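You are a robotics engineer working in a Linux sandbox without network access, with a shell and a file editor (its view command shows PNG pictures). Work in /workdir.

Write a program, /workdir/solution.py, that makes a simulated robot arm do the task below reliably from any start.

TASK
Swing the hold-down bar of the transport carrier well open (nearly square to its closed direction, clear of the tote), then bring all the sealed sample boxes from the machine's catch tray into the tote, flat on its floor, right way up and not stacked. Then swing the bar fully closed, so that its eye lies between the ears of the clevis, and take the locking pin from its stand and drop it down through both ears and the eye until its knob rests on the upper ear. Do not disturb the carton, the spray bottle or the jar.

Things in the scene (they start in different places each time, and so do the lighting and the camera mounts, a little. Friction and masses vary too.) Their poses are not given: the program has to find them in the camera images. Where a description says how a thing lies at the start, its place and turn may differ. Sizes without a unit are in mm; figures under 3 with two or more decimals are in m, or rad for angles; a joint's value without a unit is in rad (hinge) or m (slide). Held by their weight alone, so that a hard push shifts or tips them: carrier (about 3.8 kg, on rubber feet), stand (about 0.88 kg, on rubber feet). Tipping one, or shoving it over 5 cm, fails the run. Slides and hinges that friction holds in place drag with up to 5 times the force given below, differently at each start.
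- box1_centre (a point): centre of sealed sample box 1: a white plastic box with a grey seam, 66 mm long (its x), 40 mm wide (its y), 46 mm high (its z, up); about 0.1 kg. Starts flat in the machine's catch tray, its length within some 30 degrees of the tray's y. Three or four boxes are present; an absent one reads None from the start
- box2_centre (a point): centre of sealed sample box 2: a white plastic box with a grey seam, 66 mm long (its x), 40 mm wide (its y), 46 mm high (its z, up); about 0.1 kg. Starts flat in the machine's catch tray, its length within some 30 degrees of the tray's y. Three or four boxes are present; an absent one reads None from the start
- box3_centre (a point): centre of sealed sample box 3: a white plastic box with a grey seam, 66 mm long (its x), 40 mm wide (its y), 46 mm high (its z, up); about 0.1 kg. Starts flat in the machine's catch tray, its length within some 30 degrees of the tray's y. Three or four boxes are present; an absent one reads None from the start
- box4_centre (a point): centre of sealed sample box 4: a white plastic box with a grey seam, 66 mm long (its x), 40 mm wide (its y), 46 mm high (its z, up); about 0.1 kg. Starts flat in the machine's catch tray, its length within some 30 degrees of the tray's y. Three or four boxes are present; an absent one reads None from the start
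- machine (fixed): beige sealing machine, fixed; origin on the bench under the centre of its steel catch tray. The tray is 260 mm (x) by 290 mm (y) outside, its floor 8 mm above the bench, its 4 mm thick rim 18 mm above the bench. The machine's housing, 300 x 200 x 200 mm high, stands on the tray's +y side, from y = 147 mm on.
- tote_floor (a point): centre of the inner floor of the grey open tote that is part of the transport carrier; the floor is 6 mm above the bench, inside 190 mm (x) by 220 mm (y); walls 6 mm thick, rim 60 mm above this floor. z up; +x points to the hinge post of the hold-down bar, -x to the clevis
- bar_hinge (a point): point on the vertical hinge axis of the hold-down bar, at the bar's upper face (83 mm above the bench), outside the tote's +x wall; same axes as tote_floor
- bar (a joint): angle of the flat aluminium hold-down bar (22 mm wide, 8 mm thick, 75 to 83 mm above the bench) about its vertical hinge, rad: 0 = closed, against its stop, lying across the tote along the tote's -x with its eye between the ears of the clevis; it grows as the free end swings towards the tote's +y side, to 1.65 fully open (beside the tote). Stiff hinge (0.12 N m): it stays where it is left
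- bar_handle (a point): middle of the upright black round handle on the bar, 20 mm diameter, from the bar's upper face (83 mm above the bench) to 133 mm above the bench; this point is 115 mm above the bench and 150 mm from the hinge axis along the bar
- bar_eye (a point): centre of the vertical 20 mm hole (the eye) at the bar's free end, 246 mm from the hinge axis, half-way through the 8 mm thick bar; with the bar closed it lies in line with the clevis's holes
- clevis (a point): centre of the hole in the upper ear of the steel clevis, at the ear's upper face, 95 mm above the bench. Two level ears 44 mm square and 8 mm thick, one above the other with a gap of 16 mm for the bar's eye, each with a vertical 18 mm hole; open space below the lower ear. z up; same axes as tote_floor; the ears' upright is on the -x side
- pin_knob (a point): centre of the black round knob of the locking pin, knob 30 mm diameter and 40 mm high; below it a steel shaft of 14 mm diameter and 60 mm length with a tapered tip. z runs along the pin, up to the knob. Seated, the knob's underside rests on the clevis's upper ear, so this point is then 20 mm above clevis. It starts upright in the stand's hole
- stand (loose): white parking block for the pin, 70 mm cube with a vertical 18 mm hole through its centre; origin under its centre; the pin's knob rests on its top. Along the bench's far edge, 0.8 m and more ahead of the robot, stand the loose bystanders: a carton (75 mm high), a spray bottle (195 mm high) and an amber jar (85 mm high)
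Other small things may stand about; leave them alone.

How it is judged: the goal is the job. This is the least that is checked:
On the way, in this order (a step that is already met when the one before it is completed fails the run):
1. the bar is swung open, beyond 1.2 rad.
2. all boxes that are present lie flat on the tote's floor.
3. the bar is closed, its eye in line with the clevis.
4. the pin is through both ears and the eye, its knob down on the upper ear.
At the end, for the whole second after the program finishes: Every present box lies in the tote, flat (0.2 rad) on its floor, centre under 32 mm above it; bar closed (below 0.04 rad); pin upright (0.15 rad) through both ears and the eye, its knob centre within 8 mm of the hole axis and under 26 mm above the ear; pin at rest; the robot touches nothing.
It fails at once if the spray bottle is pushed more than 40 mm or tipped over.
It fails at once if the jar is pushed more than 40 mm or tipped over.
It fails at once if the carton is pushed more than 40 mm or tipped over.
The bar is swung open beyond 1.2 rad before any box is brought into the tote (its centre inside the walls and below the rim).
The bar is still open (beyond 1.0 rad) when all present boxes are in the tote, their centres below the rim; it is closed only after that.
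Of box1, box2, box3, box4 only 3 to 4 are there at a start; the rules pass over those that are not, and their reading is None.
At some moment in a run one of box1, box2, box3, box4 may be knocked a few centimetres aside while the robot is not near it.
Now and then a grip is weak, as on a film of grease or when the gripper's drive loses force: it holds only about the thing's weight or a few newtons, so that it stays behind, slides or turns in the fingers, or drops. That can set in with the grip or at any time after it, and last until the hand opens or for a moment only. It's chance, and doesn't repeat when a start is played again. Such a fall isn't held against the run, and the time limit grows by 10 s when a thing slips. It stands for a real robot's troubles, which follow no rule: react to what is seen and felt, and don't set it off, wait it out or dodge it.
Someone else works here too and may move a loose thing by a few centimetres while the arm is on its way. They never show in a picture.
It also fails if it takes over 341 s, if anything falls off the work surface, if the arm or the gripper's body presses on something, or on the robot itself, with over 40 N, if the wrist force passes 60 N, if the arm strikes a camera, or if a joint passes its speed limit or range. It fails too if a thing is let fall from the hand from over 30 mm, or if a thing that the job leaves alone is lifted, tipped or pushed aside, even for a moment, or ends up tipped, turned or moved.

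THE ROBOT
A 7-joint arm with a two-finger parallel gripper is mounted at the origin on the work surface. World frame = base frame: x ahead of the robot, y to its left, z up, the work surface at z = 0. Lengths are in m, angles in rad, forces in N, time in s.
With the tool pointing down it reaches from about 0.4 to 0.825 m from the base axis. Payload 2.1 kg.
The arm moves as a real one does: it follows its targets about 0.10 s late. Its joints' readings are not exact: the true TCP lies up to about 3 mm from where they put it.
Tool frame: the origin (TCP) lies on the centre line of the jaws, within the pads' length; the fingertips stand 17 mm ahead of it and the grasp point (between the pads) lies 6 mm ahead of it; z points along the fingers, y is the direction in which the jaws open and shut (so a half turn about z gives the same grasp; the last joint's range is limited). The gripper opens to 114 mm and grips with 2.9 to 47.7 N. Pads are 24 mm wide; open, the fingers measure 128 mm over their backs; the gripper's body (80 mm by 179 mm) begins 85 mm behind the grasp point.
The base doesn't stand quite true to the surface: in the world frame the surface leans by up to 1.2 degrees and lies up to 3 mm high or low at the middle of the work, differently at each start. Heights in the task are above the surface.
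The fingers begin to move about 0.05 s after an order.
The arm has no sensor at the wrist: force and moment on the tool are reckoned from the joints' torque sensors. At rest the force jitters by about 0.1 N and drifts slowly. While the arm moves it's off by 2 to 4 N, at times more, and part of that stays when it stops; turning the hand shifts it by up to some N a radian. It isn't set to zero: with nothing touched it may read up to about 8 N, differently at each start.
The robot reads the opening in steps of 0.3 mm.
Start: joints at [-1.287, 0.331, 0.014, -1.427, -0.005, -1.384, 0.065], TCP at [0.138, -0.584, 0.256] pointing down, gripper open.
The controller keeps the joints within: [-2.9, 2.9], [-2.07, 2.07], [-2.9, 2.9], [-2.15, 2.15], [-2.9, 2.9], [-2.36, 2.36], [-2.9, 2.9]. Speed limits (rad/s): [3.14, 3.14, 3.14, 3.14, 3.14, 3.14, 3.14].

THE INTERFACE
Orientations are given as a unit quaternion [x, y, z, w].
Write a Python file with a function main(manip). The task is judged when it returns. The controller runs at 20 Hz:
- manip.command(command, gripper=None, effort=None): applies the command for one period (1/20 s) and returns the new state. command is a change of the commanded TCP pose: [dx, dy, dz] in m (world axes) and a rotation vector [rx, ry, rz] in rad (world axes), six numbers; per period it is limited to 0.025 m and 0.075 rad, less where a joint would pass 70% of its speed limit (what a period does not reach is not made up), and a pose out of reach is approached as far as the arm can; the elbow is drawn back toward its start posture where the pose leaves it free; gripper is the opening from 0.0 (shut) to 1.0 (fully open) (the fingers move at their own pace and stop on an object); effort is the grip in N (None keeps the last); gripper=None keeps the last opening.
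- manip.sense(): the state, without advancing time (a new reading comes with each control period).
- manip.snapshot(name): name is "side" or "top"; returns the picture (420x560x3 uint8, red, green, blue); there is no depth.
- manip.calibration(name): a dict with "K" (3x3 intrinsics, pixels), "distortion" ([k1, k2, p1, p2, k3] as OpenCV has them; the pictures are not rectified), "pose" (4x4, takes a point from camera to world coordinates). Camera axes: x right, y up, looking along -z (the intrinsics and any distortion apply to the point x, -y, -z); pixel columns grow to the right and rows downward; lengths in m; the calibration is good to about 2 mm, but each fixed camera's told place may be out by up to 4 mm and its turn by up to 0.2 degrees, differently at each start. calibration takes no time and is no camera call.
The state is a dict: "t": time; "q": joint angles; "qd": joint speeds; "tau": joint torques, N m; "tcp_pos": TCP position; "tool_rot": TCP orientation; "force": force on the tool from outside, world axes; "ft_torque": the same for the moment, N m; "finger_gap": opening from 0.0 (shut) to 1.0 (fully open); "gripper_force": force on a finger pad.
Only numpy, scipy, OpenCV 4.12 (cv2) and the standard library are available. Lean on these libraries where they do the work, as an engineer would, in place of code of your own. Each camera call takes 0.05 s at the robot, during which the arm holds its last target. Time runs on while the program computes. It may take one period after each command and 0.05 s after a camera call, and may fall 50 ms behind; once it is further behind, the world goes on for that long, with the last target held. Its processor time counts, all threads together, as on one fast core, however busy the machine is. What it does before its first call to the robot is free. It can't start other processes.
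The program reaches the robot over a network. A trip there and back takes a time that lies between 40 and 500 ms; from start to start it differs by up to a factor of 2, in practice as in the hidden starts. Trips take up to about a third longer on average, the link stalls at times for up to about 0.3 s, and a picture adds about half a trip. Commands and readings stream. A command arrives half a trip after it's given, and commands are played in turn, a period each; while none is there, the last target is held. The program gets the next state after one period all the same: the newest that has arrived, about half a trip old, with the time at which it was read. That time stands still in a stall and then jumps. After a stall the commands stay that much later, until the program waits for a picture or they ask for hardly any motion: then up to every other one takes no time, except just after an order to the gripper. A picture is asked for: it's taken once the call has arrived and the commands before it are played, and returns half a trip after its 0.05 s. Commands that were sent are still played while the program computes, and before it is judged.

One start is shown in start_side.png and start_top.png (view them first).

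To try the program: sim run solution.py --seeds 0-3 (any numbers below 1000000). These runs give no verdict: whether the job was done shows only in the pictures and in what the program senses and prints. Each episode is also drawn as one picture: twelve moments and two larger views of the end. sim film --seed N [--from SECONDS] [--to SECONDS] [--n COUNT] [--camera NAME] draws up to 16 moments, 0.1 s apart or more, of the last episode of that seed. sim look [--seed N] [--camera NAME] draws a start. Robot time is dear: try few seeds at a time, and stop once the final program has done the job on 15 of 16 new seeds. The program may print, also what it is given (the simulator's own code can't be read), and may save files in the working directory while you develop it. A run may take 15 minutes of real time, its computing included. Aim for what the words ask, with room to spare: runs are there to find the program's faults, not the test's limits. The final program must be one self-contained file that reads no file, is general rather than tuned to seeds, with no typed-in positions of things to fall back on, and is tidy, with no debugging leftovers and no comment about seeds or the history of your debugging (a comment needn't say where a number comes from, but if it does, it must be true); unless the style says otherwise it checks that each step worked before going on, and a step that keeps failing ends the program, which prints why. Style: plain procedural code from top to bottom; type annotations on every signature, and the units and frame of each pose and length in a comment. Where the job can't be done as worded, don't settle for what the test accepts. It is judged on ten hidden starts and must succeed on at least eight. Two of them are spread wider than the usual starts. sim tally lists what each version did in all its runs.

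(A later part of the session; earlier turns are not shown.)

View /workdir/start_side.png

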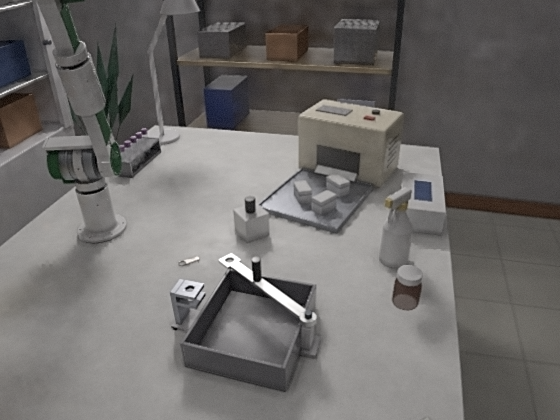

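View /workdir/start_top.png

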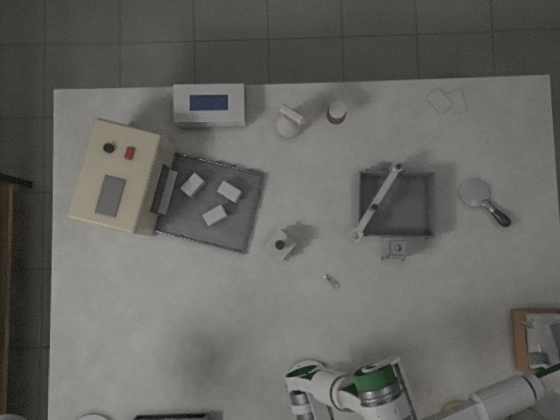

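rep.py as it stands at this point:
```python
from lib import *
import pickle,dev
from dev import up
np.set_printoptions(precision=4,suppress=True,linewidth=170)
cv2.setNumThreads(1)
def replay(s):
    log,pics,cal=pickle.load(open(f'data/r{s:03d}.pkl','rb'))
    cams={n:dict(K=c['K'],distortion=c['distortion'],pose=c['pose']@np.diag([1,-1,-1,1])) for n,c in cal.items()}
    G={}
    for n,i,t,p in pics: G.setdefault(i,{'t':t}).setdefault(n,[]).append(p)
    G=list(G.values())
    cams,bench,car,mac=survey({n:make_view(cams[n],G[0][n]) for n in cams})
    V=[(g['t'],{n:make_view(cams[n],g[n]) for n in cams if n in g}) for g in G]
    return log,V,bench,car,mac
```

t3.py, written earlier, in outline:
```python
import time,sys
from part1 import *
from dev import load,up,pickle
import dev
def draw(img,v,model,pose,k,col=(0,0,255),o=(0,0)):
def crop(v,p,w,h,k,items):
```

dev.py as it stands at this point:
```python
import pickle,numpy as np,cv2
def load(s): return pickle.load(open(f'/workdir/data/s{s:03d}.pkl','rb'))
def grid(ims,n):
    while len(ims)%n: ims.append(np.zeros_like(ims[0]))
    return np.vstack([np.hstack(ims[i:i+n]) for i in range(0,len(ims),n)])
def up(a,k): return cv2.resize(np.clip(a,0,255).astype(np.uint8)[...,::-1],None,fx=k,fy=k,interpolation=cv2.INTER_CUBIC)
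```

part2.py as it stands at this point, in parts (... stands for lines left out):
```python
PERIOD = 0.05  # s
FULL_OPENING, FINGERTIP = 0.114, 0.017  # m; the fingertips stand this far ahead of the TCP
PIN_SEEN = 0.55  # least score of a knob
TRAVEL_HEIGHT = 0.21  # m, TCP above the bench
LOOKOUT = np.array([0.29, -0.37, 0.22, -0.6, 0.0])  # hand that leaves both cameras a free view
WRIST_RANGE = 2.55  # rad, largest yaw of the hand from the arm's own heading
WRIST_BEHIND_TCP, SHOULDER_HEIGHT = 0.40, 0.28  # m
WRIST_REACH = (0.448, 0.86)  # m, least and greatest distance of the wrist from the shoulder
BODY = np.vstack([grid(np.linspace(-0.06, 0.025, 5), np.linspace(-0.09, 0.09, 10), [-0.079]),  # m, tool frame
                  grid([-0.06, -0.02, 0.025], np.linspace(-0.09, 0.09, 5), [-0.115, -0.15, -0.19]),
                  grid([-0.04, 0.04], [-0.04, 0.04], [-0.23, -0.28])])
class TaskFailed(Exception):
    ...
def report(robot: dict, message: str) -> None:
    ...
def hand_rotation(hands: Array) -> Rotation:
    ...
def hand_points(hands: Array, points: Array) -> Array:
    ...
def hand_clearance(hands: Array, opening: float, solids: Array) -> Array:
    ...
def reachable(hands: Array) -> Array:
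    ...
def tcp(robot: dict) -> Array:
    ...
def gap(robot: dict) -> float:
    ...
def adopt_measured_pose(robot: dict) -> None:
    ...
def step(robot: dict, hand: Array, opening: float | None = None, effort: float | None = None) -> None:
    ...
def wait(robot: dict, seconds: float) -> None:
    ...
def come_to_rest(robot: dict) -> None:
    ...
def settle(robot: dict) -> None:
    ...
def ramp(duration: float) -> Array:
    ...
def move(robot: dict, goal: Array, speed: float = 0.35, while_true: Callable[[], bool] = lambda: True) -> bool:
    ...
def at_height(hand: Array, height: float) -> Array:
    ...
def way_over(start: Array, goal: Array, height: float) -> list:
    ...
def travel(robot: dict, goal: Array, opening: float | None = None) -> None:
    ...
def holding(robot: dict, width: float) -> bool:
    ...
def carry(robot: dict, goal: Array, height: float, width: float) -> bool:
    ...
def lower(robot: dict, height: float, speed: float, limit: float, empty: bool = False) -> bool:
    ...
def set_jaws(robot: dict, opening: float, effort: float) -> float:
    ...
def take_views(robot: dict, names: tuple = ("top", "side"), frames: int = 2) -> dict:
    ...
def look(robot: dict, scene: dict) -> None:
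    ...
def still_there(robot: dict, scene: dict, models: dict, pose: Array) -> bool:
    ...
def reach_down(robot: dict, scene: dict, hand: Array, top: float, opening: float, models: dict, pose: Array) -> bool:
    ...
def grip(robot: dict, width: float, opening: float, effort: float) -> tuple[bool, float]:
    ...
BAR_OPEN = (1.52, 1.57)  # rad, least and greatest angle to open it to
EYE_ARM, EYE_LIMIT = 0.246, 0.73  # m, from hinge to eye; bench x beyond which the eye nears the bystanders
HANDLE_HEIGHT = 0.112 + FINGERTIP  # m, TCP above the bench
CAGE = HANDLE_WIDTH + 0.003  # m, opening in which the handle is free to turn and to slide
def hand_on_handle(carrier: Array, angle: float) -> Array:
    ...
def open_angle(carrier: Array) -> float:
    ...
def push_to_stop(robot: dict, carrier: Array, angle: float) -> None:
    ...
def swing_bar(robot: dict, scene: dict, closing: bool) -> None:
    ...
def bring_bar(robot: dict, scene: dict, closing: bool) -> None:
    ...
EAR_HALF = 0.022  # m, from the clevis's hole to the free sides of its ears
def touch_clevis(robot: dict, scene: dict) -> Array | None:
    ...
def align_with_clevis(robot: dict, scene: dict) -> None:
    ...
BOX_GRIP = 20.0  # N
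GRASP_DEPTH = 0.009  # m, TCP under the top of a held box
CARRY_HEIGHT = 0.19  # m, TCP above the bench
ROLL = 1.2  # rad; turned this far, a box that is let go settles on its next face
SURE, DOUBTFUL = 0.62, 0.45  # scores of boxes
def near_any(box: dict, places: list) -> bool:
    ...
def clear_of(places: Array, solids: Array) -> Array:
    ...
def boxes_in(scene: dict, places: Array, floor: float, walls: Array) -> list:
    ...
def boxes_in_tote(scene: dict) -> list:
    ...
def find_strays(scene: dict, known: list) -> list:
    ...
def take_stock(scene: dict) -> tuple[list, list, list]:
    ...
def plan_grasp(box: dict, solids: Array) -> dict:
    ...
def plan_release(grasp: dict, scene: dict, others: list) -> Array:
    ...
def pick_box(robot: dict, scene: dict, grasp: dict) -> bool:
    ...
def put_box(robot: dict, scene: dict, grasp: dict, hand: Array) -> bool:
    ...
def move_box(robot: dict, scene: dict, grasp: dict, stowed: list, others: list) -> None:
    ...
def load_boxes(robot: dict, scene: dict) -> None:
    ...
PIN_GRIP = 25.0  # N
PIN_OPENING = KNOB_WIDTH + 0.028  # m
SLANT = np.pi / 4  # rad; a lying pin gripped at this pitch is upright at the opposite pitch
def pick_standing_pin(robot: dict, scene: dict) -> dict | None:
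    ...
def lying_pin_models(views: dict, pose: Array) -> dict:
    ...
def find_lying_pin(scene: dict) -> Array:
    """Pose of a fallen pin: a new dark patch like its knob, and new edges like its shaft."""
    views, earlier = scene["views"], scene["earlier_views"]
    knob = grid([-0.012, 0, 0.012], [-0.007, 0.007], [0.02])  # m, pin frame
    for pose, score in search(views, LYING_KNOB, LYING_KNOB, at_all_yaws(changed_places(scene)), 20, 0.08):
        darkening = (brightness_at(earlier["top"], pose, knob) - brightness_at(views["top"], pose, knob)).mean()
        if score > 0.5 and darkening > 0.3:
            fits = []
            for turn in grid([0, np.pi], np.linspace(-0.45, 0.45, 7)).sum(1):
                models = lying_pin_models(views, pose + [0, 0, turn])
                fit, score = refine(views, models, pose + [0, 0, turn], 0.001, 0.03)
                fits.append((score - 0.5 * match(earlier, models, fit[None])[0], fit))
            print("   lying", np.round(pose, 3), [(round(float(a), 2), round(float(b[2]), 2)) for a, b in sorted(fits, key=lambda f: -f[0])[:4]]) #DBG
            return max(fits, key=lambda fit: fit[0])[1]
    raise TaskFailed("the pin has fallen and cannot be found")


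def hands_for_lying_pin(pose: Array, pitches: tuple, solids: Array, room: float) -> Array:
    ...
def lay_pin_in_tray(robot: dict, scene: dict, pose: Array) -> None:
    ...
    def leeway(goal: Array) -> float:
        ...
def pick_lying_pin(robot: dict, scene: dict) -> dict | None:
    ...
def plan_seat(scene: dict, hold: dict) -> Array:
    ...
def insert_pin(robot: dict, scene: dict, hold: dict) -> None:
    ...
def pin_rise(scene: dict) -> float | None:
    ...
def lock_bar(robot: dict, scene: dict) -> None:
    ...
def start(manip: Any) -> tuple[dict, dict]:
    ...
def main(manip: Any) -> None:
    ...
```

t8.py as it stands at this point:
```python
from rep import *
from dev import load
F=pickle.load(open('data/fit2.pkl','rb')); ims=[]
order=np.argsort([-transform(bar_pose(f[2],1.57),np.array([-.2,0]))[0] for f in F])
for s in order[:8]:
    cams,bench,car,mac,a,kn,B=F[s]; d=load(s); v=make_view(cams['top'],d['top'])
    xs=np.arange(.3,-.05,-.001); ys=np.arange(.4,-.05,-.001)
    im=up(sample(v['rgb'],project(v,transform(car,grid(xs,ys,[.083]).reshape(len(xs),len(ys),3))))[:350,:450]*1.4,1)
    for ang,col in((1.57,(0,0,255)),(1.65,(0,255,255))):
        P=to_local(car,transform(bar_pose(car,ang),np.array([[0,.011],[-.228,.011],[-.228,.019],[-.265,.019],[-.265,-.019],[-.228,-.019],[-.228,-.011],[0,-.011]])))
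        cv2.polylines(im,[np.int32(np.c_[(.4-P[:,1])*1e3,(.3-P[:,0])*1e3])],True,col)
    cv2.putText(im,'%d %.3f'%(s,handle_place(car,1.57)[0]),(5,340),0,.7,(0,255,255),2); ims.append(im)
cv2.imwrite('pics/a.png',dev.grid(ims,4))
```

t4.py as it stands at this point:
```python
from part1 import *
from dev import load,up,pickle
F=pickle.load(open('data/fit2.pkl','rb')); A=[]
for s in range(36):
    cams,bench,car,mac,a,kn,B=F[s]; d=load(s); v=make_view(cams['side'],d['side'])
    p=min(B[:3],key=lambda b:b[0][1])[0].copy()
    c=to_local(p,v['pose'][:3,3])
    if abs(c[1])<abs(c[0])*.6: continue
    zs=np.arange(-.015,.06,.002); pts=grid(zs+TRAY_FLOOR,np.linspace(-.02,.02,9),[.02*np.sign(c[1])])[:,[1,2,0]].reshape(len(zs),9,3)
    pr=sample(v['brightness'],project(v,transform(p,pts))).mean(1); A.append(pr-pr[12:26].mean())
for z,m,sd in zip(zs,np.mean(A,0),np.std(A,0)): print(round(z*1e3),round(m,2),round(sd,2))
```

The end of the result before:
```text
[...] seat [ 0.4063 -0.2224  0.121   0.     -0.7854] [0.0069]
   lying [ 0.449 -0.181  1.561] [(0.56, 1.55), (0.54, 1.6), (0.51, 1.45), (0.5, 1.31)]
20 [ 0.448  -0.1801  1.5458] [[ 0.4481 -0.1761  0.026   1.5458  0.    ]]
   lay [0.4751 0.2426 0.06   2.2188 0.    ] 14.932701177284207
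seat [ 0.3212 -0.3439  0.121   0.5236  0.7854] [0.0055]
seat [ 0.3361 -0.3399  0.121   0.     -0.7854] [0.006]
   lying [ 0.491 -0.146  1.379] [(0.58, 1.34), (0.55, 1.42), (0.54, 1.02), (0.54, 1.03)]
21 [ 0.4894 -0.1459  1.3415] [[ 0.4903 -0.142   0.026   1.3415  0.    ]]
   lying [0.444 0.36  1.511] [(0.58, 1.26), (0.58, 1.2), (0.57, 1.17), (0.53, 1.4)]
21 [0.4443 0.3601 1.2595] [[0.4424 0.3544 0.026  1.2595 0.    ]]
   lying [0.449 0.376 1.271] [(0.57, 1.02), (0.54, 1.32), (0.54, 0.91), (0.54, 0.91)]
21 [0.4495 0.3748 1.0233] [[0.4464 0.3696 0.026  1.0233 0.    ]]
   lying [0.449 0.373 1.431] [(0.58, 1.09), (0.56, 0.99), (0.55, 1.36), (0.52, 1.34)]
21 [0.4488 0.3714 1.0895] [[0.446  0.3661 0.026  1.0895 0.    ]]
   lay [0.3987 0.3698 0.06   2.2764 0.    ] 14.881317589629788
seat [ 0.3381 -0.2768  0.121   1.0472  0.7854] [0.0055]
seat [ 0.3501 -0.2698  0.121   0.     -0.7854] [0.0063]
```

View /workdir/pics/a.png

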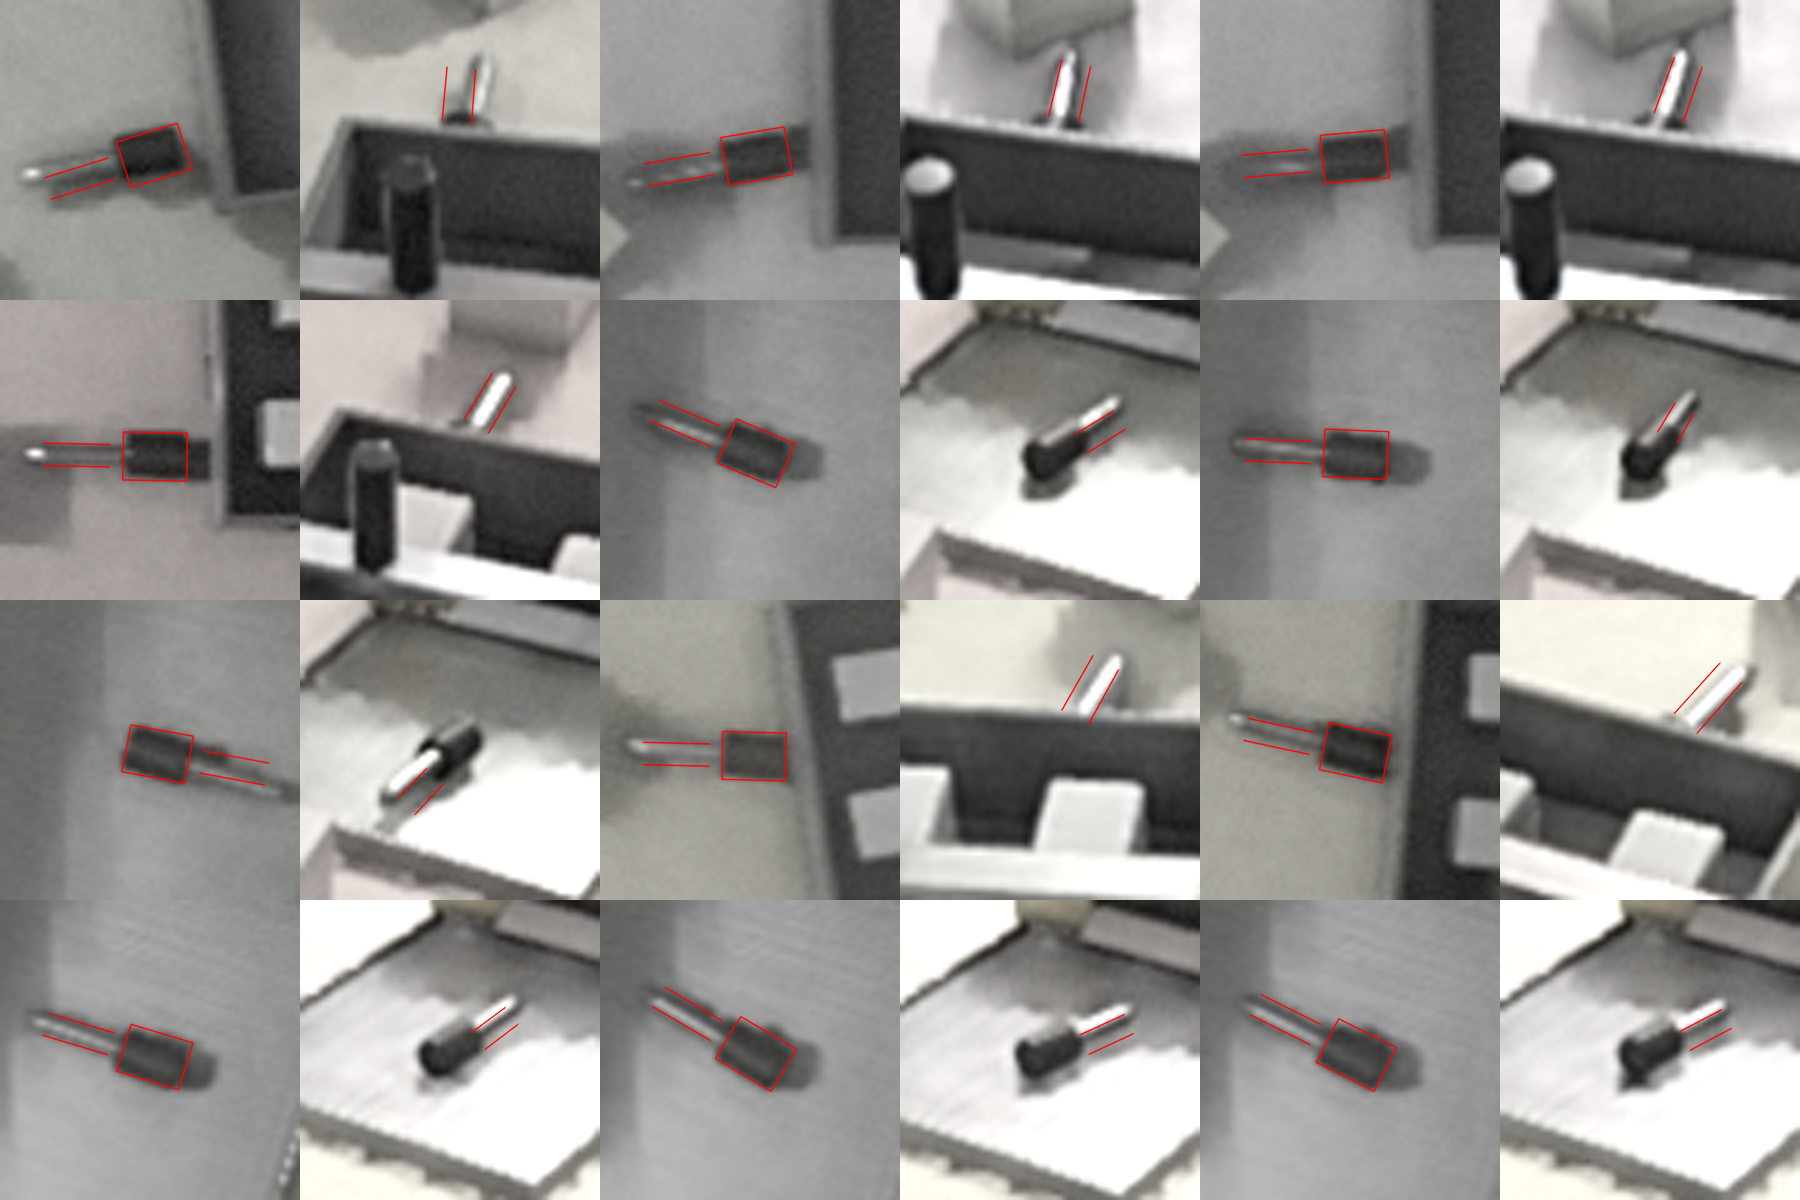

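```bash
cd /workdir; python3 - <<'E'
s=open('part2.py').read()
a='''            return max(fits, key=lambda fit: fit[0])[1]
'''
assert a in s
s=s.replace(a,'''            pose = max(fits, key=lambda fit: fit[0])[1]
            return refine({"top": views["top"]}, lying_pin_models(views, pose), pose, 0.001, 0.03)[0]
''')
open('part2.py','w').write(s)
E
echo 0.15 > plan.txt; bash goi.sh 22-24 | grep -v -e still -e touch -e release -e found -e 'grasp upright'
```

```text
seed 22: ran (227.1 s, 5.47 s of it while the program computed)
  peaks (forces smoothed over 0.04 s; joint_speed as a share of its limit): {'wrist_N': 17.97, 'joint_speed': 0.54}
  printed:
    HASH a6eefdd2
    [ 17.6 s] the bar stands at 1.55 rad
    [ 27.0 s] felt the clevis [ 3.4 -0.1] mm from where it was seen
    [ 27.0 s] boxes: 0 stowed, 4 to move, 0 doubtful
       grip 0.04020221948212084 19.08743530511856 [-0.1 -0.1 -0.2]
       set down at -7.602489019880837 0.04020221948212084
    [ 51.6 s] boxes: 1 stowed, 3 to move, 0 doubtful
       grip 0.04020221948212084 19.93015944957733 [-0.9 -0.6 -0.5]
       set down at 72.42147816583767 0.02785439492689801
    [ 61.3 s] the box slipped out of the jaws
    [ 65.5 s] boxes: 1 stowed, 3 to move, 0 doubtful
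       grip 0.04020221948212084 19.812425673007965 [-0.3 -0.2 -0.1]
       set down at 0.20368329279633196 0.04020221948212084
    [ 89.5 s] boxes: 2 stowed, 2 to move, 0 doubtful
       grip 0.04020221948212084 19.915238320827484 [-0.4 -0.4 -0.3]
       set down at -0.3162652453743281 0.04020221948212084
    [113.3 s] boxes: 3 stowed, 1 to move, 0 doubtful
       grip 0.040776536903294 19.51280325651169 [-0.8 -0.8 -0.6]
       set down at -0.15736100905697215 0.040776536903294
    [138.1 s] boxes: 4 stowed, 0 to move, 0 doubtful
       stop at -0.07200000000000008 [1.2 1.2 1.4 1.3 1.4 1.4 1.4 1.4 1.4 1.4 1.4 1.4 1.4 1.8 2.3 3.  3.6 4.2]
    [155.2 s] the bar stands at 0.01 rad
       grip 0.029577347190417474 24.999666810035706 [-0.5  0.1 -0.3]
    INJECT drop 0 [ 0.444 -0.012  0.204  0.     0.   ]
    [165.7 s] the pin slipped out of the jaws
       seated [0.28 0.26 0.26 0.2  0.12 0.11 0.13 0.17 0.18 0.15 0.11 0.1  0.15] 0.27692295610904694
       lying [ 0.433 -0.089  1.571] [(0.57, 1.41), (0.55, 1.38), (0.53, 1.62), (0.53, 1.73)]
       lying grasp [ 0.432 -0.096  0.026  1.38   0.   ]
       floor -0.0008411331806934333
       grip 0.032161775585696675 23.5972173884511 [-1.   0.2 -0.6]
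       lay [0.45094692 0.29228367 0.06       2.25404425 0.        ] 14.912550208140155
       seated [0.28 0.26 0.25 0.2  0.1  0.11 0.13 0.17 0.17 0.14 0.11 0.11 0.15] 0.2704811245203018
       lying [0.448 0.297 2.396] [(0.52, 2.44), (0.51, 2.51), (0.5, 2.21), (0.5, 2.58)]
       lying grasp [ 0.451  0.293  0.026 -0.704 -0.785]
       floor 0.006043713985014158
       grip 0.02986450590100405 24.62991133356809 [-0.2  0.  -0.2]
       lateral [ 0.6  0.8 -0.4]
       seated [0.74 0.73 0.65 0.52 0.49 0.47 0.44 0.4  0.35 0.28 0.24 0.21 0.19] 0.2680231034755707
    [225.6 s] done
seed 23: ran (171.13 s, 2.33 s of it while the program computed)
  peaks (forces smoothed over 0.04 s; joint_speed as a share of its limit): {'wrist_N': 12.83, 'joint_speed': 0.47}; upsets: ['carrier was moved 27 mm at 3.8 s', 'box4 knocked at 31.9 s']
  printed:
    HASH 64471523
    [  5.4 s] what the hand came for is no longer where it was seen
    [  8.5 s] the carrier has moved
    [  8.5 s] the bar stands at 0.46 rad
    [ 24.2 s] the bar stands at 1.54 rad
    [ 34.6 s] felt the clevis [4.  1.6] mm from where it was seen
    [ 34.6 s] boxes: 0 stowed, 2 to move, 1 doubtful
       grip 0.04020221948212084 19.966183304786682 [1.  0.7 0.8]
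       set down at 1.9365179194276299 0.04020221948212084
    [ 58.5 s] boxes: 1 stowed, 2 to move, 0 doubtful
       grip 0.04020221948212084 19.973948299884796 [-0.6 -0.6 -0.4]
       set down at 2.1585156465777495 0.04020221948212084
    [ 83.3 s] boxes: 2 stowed, 1 to move, 0 doubtful
       grip 0.04020221948212084 19.935126900672913 [-1.  -0.9 -0.5]
       set down at 2.6309579896615363 0.04020221948212084
    [106.3 s] boxes: 3 stowed, 0 to move, 0 doubtful
       stop at -0.07200000000000008 [0.9 0.9 1.  1.  1.  1.  1.  1.  1.  1.  1.  1.  1.  1.  1.8 2.7 3.2 3.8]
    [123.4 s] the bar stands at 0.00 rad
       grip 0.029577347190417474 25.00003695487976 [1.2 0.6 1. ]
    INJECT drop 0 [ 0.436  0.085  0.204 -0.     0.   ]
    [134.4 s] the pin slipped out of the jaws
       seated [0.19 0.2  0.17 0.17 0.08 0.07 0.09 0.1  0.11 0.09 0.06 0.07 0.06] 0.2844790145754814
       lying [ 0.465 -0.017  1.731] [(0.64, 1.8), (0.63, 1.81), (0.52, 1.65), (0.51, 1.98)]
       lying grasp [ 0.462 -0.005  0.026 -1.358 -0.785]
       floor 0.0014984606577340565
       grip 0.029577347190417474 24.921444633509964 [ 0.1 -0.3  0.7]
       lateral [-0.  -0.1 15.1]
       seated [0.81 0.77 0.67 0.57 0.57 0.52 0.49 0.48 0.46 0.43 0.39 0.35 0.32] 0.2815347984433174
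    [169.6 s] done
seed 24: ran (208.46 s, 7.77 s of it while the program computed)
  peaks (forces smoothed over 0.04 s; joint_speed as a share of its limit): {'wrist_N': 18.71, 'joint_speed': 0.39}; upsets: ['carrier was moved 35 mm at 3.8 s', 'box2 knocked at 28.8 s']
  printed:
    HASH 02df5d50
    [  5.2 s] what the hand came for is no longer where it was seen
    [  8.5 s] the carrier has moved
    [  8.5 s] the bar stands at 0.46 rad
    [ 23.3 s] the bar stands at 1.54 rad
    [ 33.3 s] felt the clevis [4.4 0.4] mm from where it was seen
    [ 33.3 s] boxes: 0 stowed, 4 to move, 0 doubtful
    [ 37.7 s] what the hand came for is no longer where it was seen
    [ 42.5 s] boxes: 0 stowed, 4 to move, 0 doubtful
    [ 50.3 s] a finger met something on the way down
    [ 55.8 s] boxes: 0 stowed, 4 to move, 0 doubtful
    [ 63.0 s] a finger met something on the way down
    [ 68.3 s] boxes: 0 stowed, 4 to move, 0 doubtful
    [ 75.6 s] a finger met something on the way down
    [ 80.9 s] boxes: 0 stowed, 4 to move, 0 doubtful
    [ 88.0 s] a finger met something on the way down
    [ 93.3 s] boxes: 0 stowed, 4 to move, 0 doubtful
    [100.5 s] a finger met something on the way down
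    [105.8 s] boxes: 0 stowed, 4 to move, 0 doubtful
    [113.0 s] a finger met something on the way down
    [118.3 s] boxes: 0 stowed, 4 to move, 0 doubtful
    [125.8 s] a finger met something on the way down
    [131.1 s] boxes: 0 stowed, 4 to move, 0 doubtful
    [138.6 s] a finger met something on the way down
    [143.9 s] boxes: 0 stowed, 4 to move, 0 doubtful
    [151.4 s] a finger met something on the way down
    [156.7 s] boxes: 0 stowed, 4 to move, 0 doubtful
    [164.2 s] a finger met something on the way down
    [169.5 s] boxes: 0 stowed, 4 to move, 0 doubtful
    [176.8 s] a finger met something on the way down
    [182.0 s] boxes: 0 stowed, 4 to move, 0 doubtful
    [189.1 s] a finger met something on the way down
    [194.4 s] boxes: 0 stowed, 4 to move, 0 doubtful
    [201.7 s] a finger met something on the way down
    Gave up: the boxes could not all be stowed.
seed 22 drawn, picture: /workdir/pics/film_66_22.png
seed 23 drawn, picture: /workdir/pics/film_66_23.png
seed 24 drawn, picture: /workdir/pics/film_66_24.png
3 run
```

```bash
cd /workdir; sed -n '/seed 24/,$p' run.log | sed -n 12,34p; python3 - <<'E'
from rep import *
from t3 import crop
log,V,bench,car,mac=replay(24); L=[v for t,v in V if 'top' in v]
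for c,g,e,st in log[::2]:
    if 46.5<st['t']<51: print(round(st['t'],2),st['tcp_pos'].round(4),st['q'].round(2),st['force'].round(1),round(st['gripper_force'],1),round(st['finger_gap']*114,1))
v=L[4]; B=find_boxes(v,places_within(mac,.11,.125),TRAY_FLOOR,machine_solids(mac),['upright']); print(B,mac)
cv2.imwrite('pics/a.png',np.hstack([crop(v[n],[*mac[:2],.03],150,130,5,[(box_models('upright',TRAY_FLOOR,False)[n],b['pose'],(0,0,255)) for b in B[:4]]) for n in v]))
E
sim film --seed 24 --from 49 --to 50.4 --n 4
```

View /workdir/pics/a.png

```text
       touch 0.05800605953848865 3.000007253140211 [ 0.00024808  0.00541867 -0.00051003]
       touch 0.08069159767482827 3.0130673199892044 [ 0.00397876 -0.00077902  0.00036906]
    [ 33.3 s] felt the clevis [4.4 0.4] mm from where it was seen
       found [(0.31, 'ight'), (0.29, 'ight'), (0.28, 'ight'), (0.27, 'ight'), (0.24, 'ight'), (0.23, 'ight')]
       found [(0.84, 'ight'), (0.83, 'ight'), (0.66, 'ight'), (0.66, 'ight')]
    [ 33.3 s] boxes: 0 stowed, 4 to move, 0 doubtful
       grasp upright [ 0.422  0.352  0.045 -0.624 -0.   ] 0.04 0.066 0.013 0.0
       release [0.042 0.052] [ 0.581 -0.08   0.043 -0.121 -0.   ] 0.019999999999999865
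       still 0.63 0.16
    [ 37.7 s] what the hand came for is no longer where it was seen
       found [(0.34, 'ight'), (0.29, 'ight'), (0.27, 'ight'), (0.26, 'ight'), (0.25, 'ight'), (0.21, 'ight')]
       found [(0.84, 'ight'), (0.83, 'ight'), (0.66, 'ight'), (0.63, 'ight')]
    [ 42.5 s] boxes: 0 stowed, 4 to move, 0 doubtful
       grasp upright [ 0.493  0.396  0.045 -0.997 -0.   ] 0.04 0.066 0.013 0.0
       release [0.042 0.052] [ 0.581 -0.08   0.043 -1.692 -0.   ] 0.018999999999999923
       still 0.46 0.48
    [ 50.3 s] a finger met something on the way down
       found [(0.3, 'ight'), (0.29, 'ight'), (0.29, 'ight'), (0.26, 'ight'), (0.24, 'ight'), (0.22, 'ight')]
       found [(0.84, 'ight'), (0.83, 'ight'), (0.65, 'ight'), (0.63, 'ight')]
    [ 55.8 s] boxes: 0 stowed, 4 to move, 0 doubtful
       grasp upright [ 0.493  0.395  0.045 -1.017 -0.   ] 0.04 0.066 0.013 0.0
       release [-0.042  0.052] [ 0.497 -0.07   0.043 -1.692 -0.   ] 0.01900000000000002
       still 0.45 0.47
46.52 [0.4974 0.3876 0.221 ] [ 0.59  0.38  0.18 -1.43 -0.07 -1.33  1.77] [-0.8 -0.6 -0.8] 0.0 66.0
46.62 [0.4949 0.3934 0.2213] [ 0.6   0.39  0.18 -1.43 -0.07 -1.33  1.78] [ 1.8 -0.6  1.5] 0.0 66.0
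46.72 [0.4962 0.3925 0.2209] [ 0.6   0.39  0.17 -1.42 -0.07 -1.33  1.78] [0.7 0.1 2.1] 0.0 66.0
46.82 [0.4979 0.3926 0.2171] [ 0.61  0.39  0.17 -1.43 -0.06 -1.32  1.78] [-0.8 -1.8  3.5] 0.0 66.0
46.92 [0.4997 0.3945 0.202 ] [ 0.61  0.4   0.16 -1.45 -0.06 -1.28  1.77] [-0.  -1.5  3.3] 0.0 66.0
47.02 [0.4991 0.3946 0.1798] [ 0.62  0.42  0.15 -1.48 -0.06 -1.24  1.77] [-0.2 -2.4  1.8] 0.0 66.0
47.12 [0.4991 0.3949 0.1565] [ 0.62  0.44  0.14 -1.5  -0.06 -1.19  1.77] [ 0.9 -0.8  1.8] 0.0 66.0
47.22 [0.4988 0.3949 0.1353] [ 0.63  0.45  0.14 -1.53 -0.06 -1.15  1.77] [-0.5 -1.9  1.2] 0.0 66.0
47.56 [0.4981 0.3948 0.1178] [ 0.64  0.47  0.12 -1.55 -0.06 -1.12  1.77] [-0.2 -0.3  0.7] 0.0 66.0
47.66 [0.4978 0.3947 0.1176] [ 0.64  0.47  0.12 -1.55 -0.06 -1.12  1.77] [-0.1 -0.2  0.4] 0.0 66.0
47.76 [0.4976 0.3946 0.1176] [ 0.64  0.47  0.12 -1.55 -0.06 -1.12  1.77] [ 0.1 -0.6  0.4] 0.0 66.0
47.86 [0.4973 0.3944 0.1172] [ 0.64  0.47  0.12 -1.55 -0.06 -1.12  1.77] [-0.2 -1.7  0.2] 0.0 66.0
47.96 [0.497  0.3942 0.1168] [ 0.65  0.47  0.11 -1.55 -0.05 -1.12  1.77] [ 1.1 -1.3 -0.1] 0.0 66.0
48.06 [0.4967 0.394  0.1165] [ 0.65  0.47  0.11 -1.55 -0.05 -1.12  1.77] [ 0.6 -1.   0. ] 0.0 66.0
48.16 [0.4965 0.3938 0.1162] [ 0.65  0.47  0.11 -1.55 -0.05 -1.12  1.76] [ 0.3 -0.7  0. ] 0.0 66.0
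48.26 [0.4962 0.3936 0.1159] [ 0.65  0.47  0.1  -1.55 -0.05 -1.12  1.76] [ 0.5 -1.8  0.6] 0.0 66.0
48.36 [0.4966 0.3939 0.1163] [ 0.66  0.47  0.1  -1.54 -0.05 -1.12  1.76] [-0.5 -1.4  1. ] 0.0 66.0
48.46 [0.4969 0.3942 0.1166] [ 0.66  0.47  0.1  -1.54 -0.05 -1.12  1.76] [ 0.2 -1.6  0.8] 0.0 66.0
48.56 [0.4971 0.3943 0.1168] [ 0.66  0.47  0.09 -1.54 -0.04 -1.12  1.76] [ 0.4 -1.5  1.1] 0.0 66.0
48.65 [0.4972 0.3944 0.117 ] [ 0.66  0.47  0.09 -1.54 -0.04 -1.12  1.76] [ 0.1 -1.2  0.8] 0.0 66.0
48.76 [0.4973 0.3945 0.117 ] [ 0.66  0.47  0.09 -1.54 -0.04 -1.12  1.76] [-0.2 -1.   0.4] 0.0 66.0
48.86 [0.4973 0.3945 0.1171] [ 0.67  0.47  0.09 -1.54 -0.04 -1.12  1.76] [-0.1 -1.2 -0. ] 0.0 66.0
48.96 [0.4973 0.3946 0.1171] [ 0.67  0.48  0.08 -1.54 -0.04 -1.12  1.76] [ 0.1 -1.5 -0.2] 0.0 66.0
49.06 [0.4973 0.3945 0.1163] [ 0.67  0.48  0.08 -1.54 -0.04 -1.12  1.75] [ 0.  -1.   1.1] 0.0 66.0
49.16 [0.4989 0.3959 0.1131] [ 0.67  0.48  0.08 -1.54 -0.04 -1.11  1.75] [-1.6 -2.6  2.1] 0.0 66.0
49.23 [0.4992 0.3963 0.1067] [ 0.67  0.49  0.08 -1.55 -0.04 -1.1   1.75] [ 0.8 -2.1  3.6] 0.0 66.0
49.23 [0.4992 0.3963 0.1067] [ 0.67  0.49  0.08 -1.55 -0.04 -1.1   1.75] [ 0.8 -2.1  3.6] 0.0 66.0
49.23 [0.4992 0.3963 0.1067] [ 0.67  0.49  0.08 -1.55 -0.04 -1.1   1.75] [ 0.8 -2.1  3.6] 0.0 66.0
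49.56 [0.4978 0.3951 0.0883] [ 0.68  0.51  0.07 -1.56 -0.04 -1.06  1.75] [ 1. -2.  2.] 0.0 66.0
49.66 [0.498  0.3952 0.0873] [ 0.68  0.51  0.07 -1.57 -0.04 -1.06  1.75] [ 0.1 -2.   1.5] 0.0 66.0
49.76 [0.4975 0.3949 0.0855] [ 0.68  0.51  0.07 -1.57 -0.03 -1.06  1.75] [-0.3 -2.   1.2] 0.0 66.0
49.85 [0.4975 0.3949 0.0853] [ 0.68  0.51  0.07 -1.57 -0.03 -1.06  1.75] [ 0.1 -1.3  1.7] 0.0 66.0
49.96 [0.4977 0.395  0.0845] [ 0.68  0.51  0.06 -1.57 -0.03 -1.06  1.75] [ 1.2 -2.   2.7] 0.0 66.0
50.06 [0.4976 0.3949 0.0821] [ 0.68  0.51  0.06 -1.57 -0.03 -1.05  1.75] [ 1.5 -1.5  2.3] 0.0 66.0
50.16 [0.4975 0.3949 0.0794] [ 0.68  0.52  0.06 -1.57 -0.03 -1.05  1.75] [ 1.6 -1.1  1.8] 0.0 66.0
50.26 [0.4977 0.3948 0.0788] [ 0.69  0.52  0.06 -1.57 -0.03 -1.05  1.74] [ 0.5 -1.3 10.6] 4.1 66.0
50.35 [0.4977 0.3948 0.0788] [ 0.69  0.52  0.06 -1.57 -0.03 -1.05  1.74] [ 0.4 -1.3 10.7] 4.4 66.0
50.46 [0.498  0.395  0.0787] [ 0.69  0.52  0.05 -1.57 -0.03 -1.04  1.74] [-0.4 -2.9 16.2] 6.9 66.0
50.56 [0.4995 0.3958 0.0785] [ 0.69  0.52  0.05 -1.57 -0.03 -1.04  1.74] [-2.4 -2.3 20.8] 9.6 66.0
50.66 [0.5001 0.3962 0.0788] [ 0.69  0.52  0.05 -1.57 -0.03 -1.04  1.74] [-0.9 -2.4  9.4] 4.7 66.0
50.76 [0.4974 0.3945 0.079 ] [ 0.69  0.52  0.05 -1.57 -0.03 -1.05  1.74] [0.2 0.5 3. ] 1.0 66.0
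50.86 [0.4931 0.3912 0.085 ] [ 0.69  0.51  0.05 -1.56 -0.02 -1.07  1.74] [ 0.2 -0.  -3. ] 0.0 66.0
50.96 [0.4948 0.3924 0.1047] [ 0.69  0.49  0.05 -1.55 -0.02 -1.11  1.74] [-0.8 -0.9 -0.6] 0.0 66.0
[{'pose': array([0.3538, 0.4352, 0.1818]), 'floor': 0.008, 'rest': 'upright', 'score': np.float64(0.8384827971458435)}, {'pose': array([0.4517, 0.4673, 0.6954]), 'floor': 0.008, 'rest': 'upright', 'score': np.float64(0.8275105183774776)}, {'pose': array([0.4926, 0.3951, 2.1244]), 'floor': 0.008, 'rest': 'upright', 'score': np.float64(0.6536893996325406)}, {'pose': array([0.4323, 0.291 , 2.5462]), 'floor': 0.008, 'rest': 'upright', 'score': np.float64(0.6338119300928983)}] [0.4379 0.417  0.596 ]
picture: /workdir/pics/part_1_24.png
```

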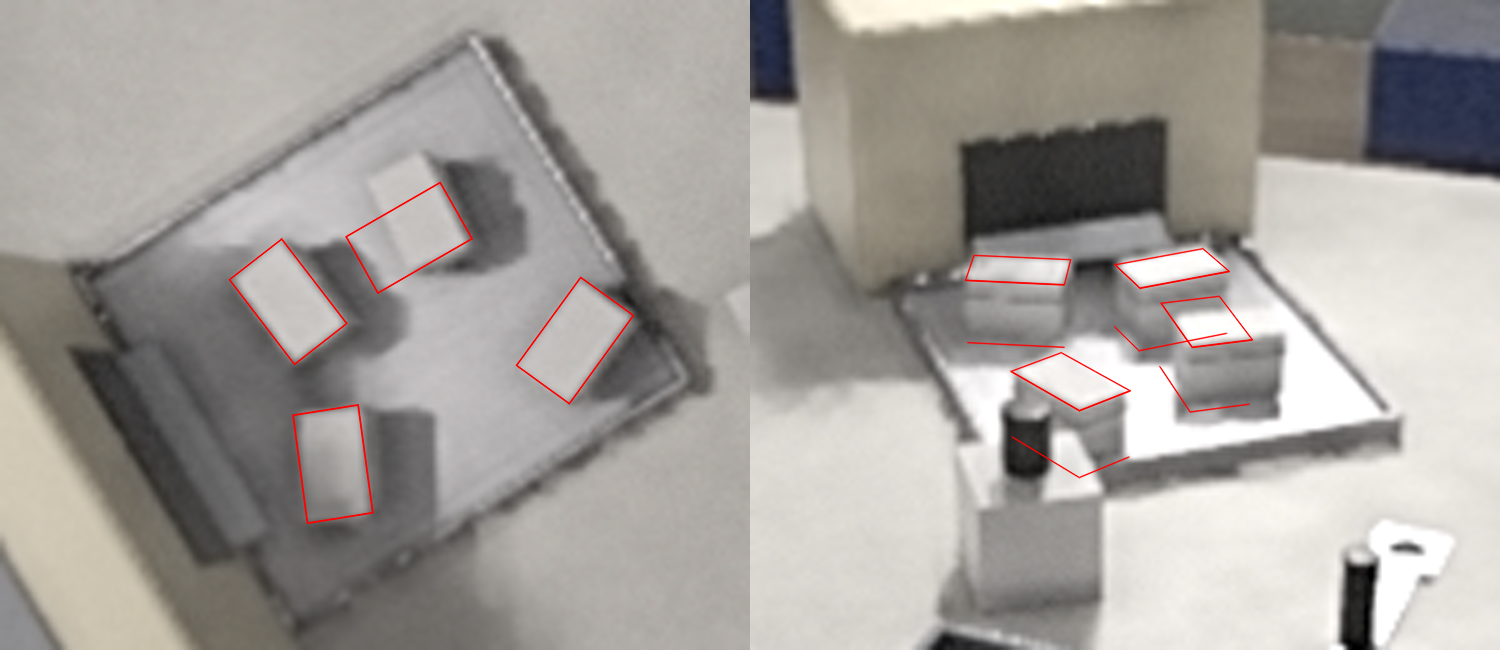

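```bash
cd /workdir; cat > t10.py <<'E'
from rep import *
import lib
from dev import load
from multiprocessing import Pool
def es(soft):
    def f(gradients, model, ends, left):
        gradient = sum(sample(gradients, ends[:, :, 0] * (1 - u) + ends[:, :, 1] * u) for u in (1 / 6, 1 / 2, 5 / 6)) / 3
        across = gradient[..., 0] * left[..., 0] + gradient[..., 1] * left[..., 1]
        along = gradient[..., 0] * left[..., 1] - gradient[..., 1] * left[..., 0]
        c = model[:, 9].astype(np.float32)
        s = np.maximum(np.where(c == 0, np.abs(across), across * c) - 0.5 * np.abs(along), 0)
        return s / (s + soft)
    return f
def job(s):
    F=pickle.load(open('data/fit2.pkl','rb'))
    if s<36:
        cams,bench,car,mac,a,kn,B=F[s]; d=load(s); V={n:make_view(cams[n],d[n]) for n in cams}
        n=4 if len(B)>3 and (B[3][1]>.45 or s in(11,25)) else 3; T=[b[0] for b in B[:n]]
    else:
        log,VV,bench,car,mac=replay(24); V=[v for t,v in VV if 'top' in v][4]; T=[F[24][6][i][0] for i in range(4)]; T=[t for t in T if t[0]>.48]
    m=box_models('upright',TRAY_FLOOR); out=[]
    for t in T:
        row=[]
        for soft in(.06,.03):
            lib.edge_strength=es(soft)
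            P=at_all_yaws(places_within(t,.035,.035)); d=np.abs((P[:,2]-t[2]+np.pi/2)%np.pi-np.pi/2)
            P=P[(d>.5)|(np.linalg.norm(P[:,:2]-t[:2],axis=1)>.015)]
            def ft(p):
                b=dict(pose=p,floor=TRAY_FLOOR,rest='upright')
                I=np.array([V['top'][SHARP]]); g=np.linalg.norm(sample(V['top'][SHARP],project(V['top'],transform(p,grid(np.linspace(-.023,.023,9),np.linspace(-.01,.01,5),[.054])))[None])[0],axis=1).mean()
                return [match(V,m,p[None])[0],np.clip(top_contrast(V,b),0,.25),np.clip(seam_contrast(V,b),0,.07),g]
            tr=refine(V,m,t,.002,.04)[0]
            W=[p for p,_ in search(V,m,m,P,10,.08) if abs((p[2]-tr[2]+np.pi/2)%np.pi-np.pi/2)>.35 or np.linalg.norm(p[:2]-tr[:2])>.012]
            row.append((ft(tr),[ft(p) for p in W]))
        out.append((s,row))
    return out
if __name__=='__main__':
    R=sum(Pool(4).map(job,range(37),1),[])
    for k in(0,1):
      for w in([1,0,0,0],[1,.7,0,0],[1,.3,0,0],[1,0,1,0],[1,.3,1,0],[1,0,0,-3],[1,.3,0,-3],[1,.3,1,-3],[1,.7,1,-5]):
        M=sorted((round(float(np.dot(r[k][0],w)-max(np.dot(f,w) for f in r[k][1])),2),s) for s,r in R if r[k][1])
        print(k,w,M[:7])
E
OMP_NUM_THREADS=1 OPENBLAS_NUM_THREADS=1 python3 t10.py
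```

```text
0 [1, 0, 0, 0] [(-0.04, 9), (0.01, 11), (0.05, 25), (0.07, 9), (0.08, 24), (0.08, 36), (0.11, 3)]
0 [1, 0.7, 0, 0] [(-0.04, 9), (-0.01, 24), (-0.01, 36), (0.02, 11), (0.07, 25), (0.08, 32), (0.1, 9)]
0 [1, 0.3, 0, 0] [(-0.04, 9), (0.01, 11), (0.04, 24), (0.04, 36), (0.06, 25), (0.08, 9), (0.11, 3)]
0 [1, 0, 1, 0] [(-0.06, 9), (0.0, 11), (0.07, 25), (0.08, 24), (0.09, 36), (0.1, 9), (0.11, 14)]
0 [1, 0.3, 1, 0] [(-0.06, 9), (0.01, 11), (0.05, 24), (0.05, 36), (0.11, 9), (0.11, 14), (0.11, 23)]
0 [1, 0, 0, -3] [(-0.05, 9), (0.01, 11), (0.08, 25), (0.1, 9), (0.11, 14), (0.11, 36), (0.12, 24)]
0 [1, 0.3, 0, -3] [(-0.05, 9), (0.01, 11), (0.07, 36), (0.08, 24), (0.09, 25), (0.11, 9), (0.11, 14)]
0 [1, 0.3, 1, -3] [(-0.07, 9), (0.01, 11), (0.08, 24), (0.08, 36), (0.11, 14), (0.14, 9), (0.14, 24)]
0 [1, 0.7, 1, -5] [(-0.08, 9), (0.02, 11), (0.05, 36), (0.06, 24), (0.11, 14), (0.14, 24), (0.14, 32)]
1 [1, 0, 0, 0] [(-0.04, 9), (0.01, 11), (0.04, 25), (0.07, 3), (0.07, 9), (0.1, 23), (0.1, 24)]
1 [1, 0.7, 0, 0] [(-0.04, 9), (0.02, 11), (0.02, 36), (0.03, 24), (0.07, 3), (0.07, 25), (0.08, 32)]
1 [1, 0.3, 0, 0] [(-0.04, 9), (0.01, 11), (0.05, 25), (0.07, 3), (0.07, 24), (0.07, 36), (0.08, 9)]
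1 [1, 0, 1, 0] [(-0.06, 9), (0.0, 11), (0.09, 25), (0.1, 23), (0.1, 24), (0.11, 0), (0.11, 9)]
1 [1, 0.3, 1, 0] [(-0.06, 9), (0.01, 11), (0.08, 36), (0.09, 24), (0.1, 23), (0.1, 24), (0.11, 0)]
1 [1, 0, 0, -3] [(-0.05, 9), (0.0, 11), (0.08, 25), (0.1, 9), (0.11, 0), (0.11, 3), (0.11, 14)]
1 [1, 0.3, 0, -3] [(-0.05, 9), (0.01, 11), (0.09, 25), (0.1, 36), (0.11, 0), (0.11, 3), (0.11, 14)]
1 [1, 0.3, 1, -3] [(-0.07, 9), (0.0, 11), (0.11, 0), (0.11, 14), (0.12, 36), (0.13, 23), (0.13, 24)]
1 [1, 0.7, 1, -5] [(-0.08, 9), (0.01, 11), (0.09, 36), (0.11, 14), (0.12, 0), (0.12, 24), (0.14, 32)]
```

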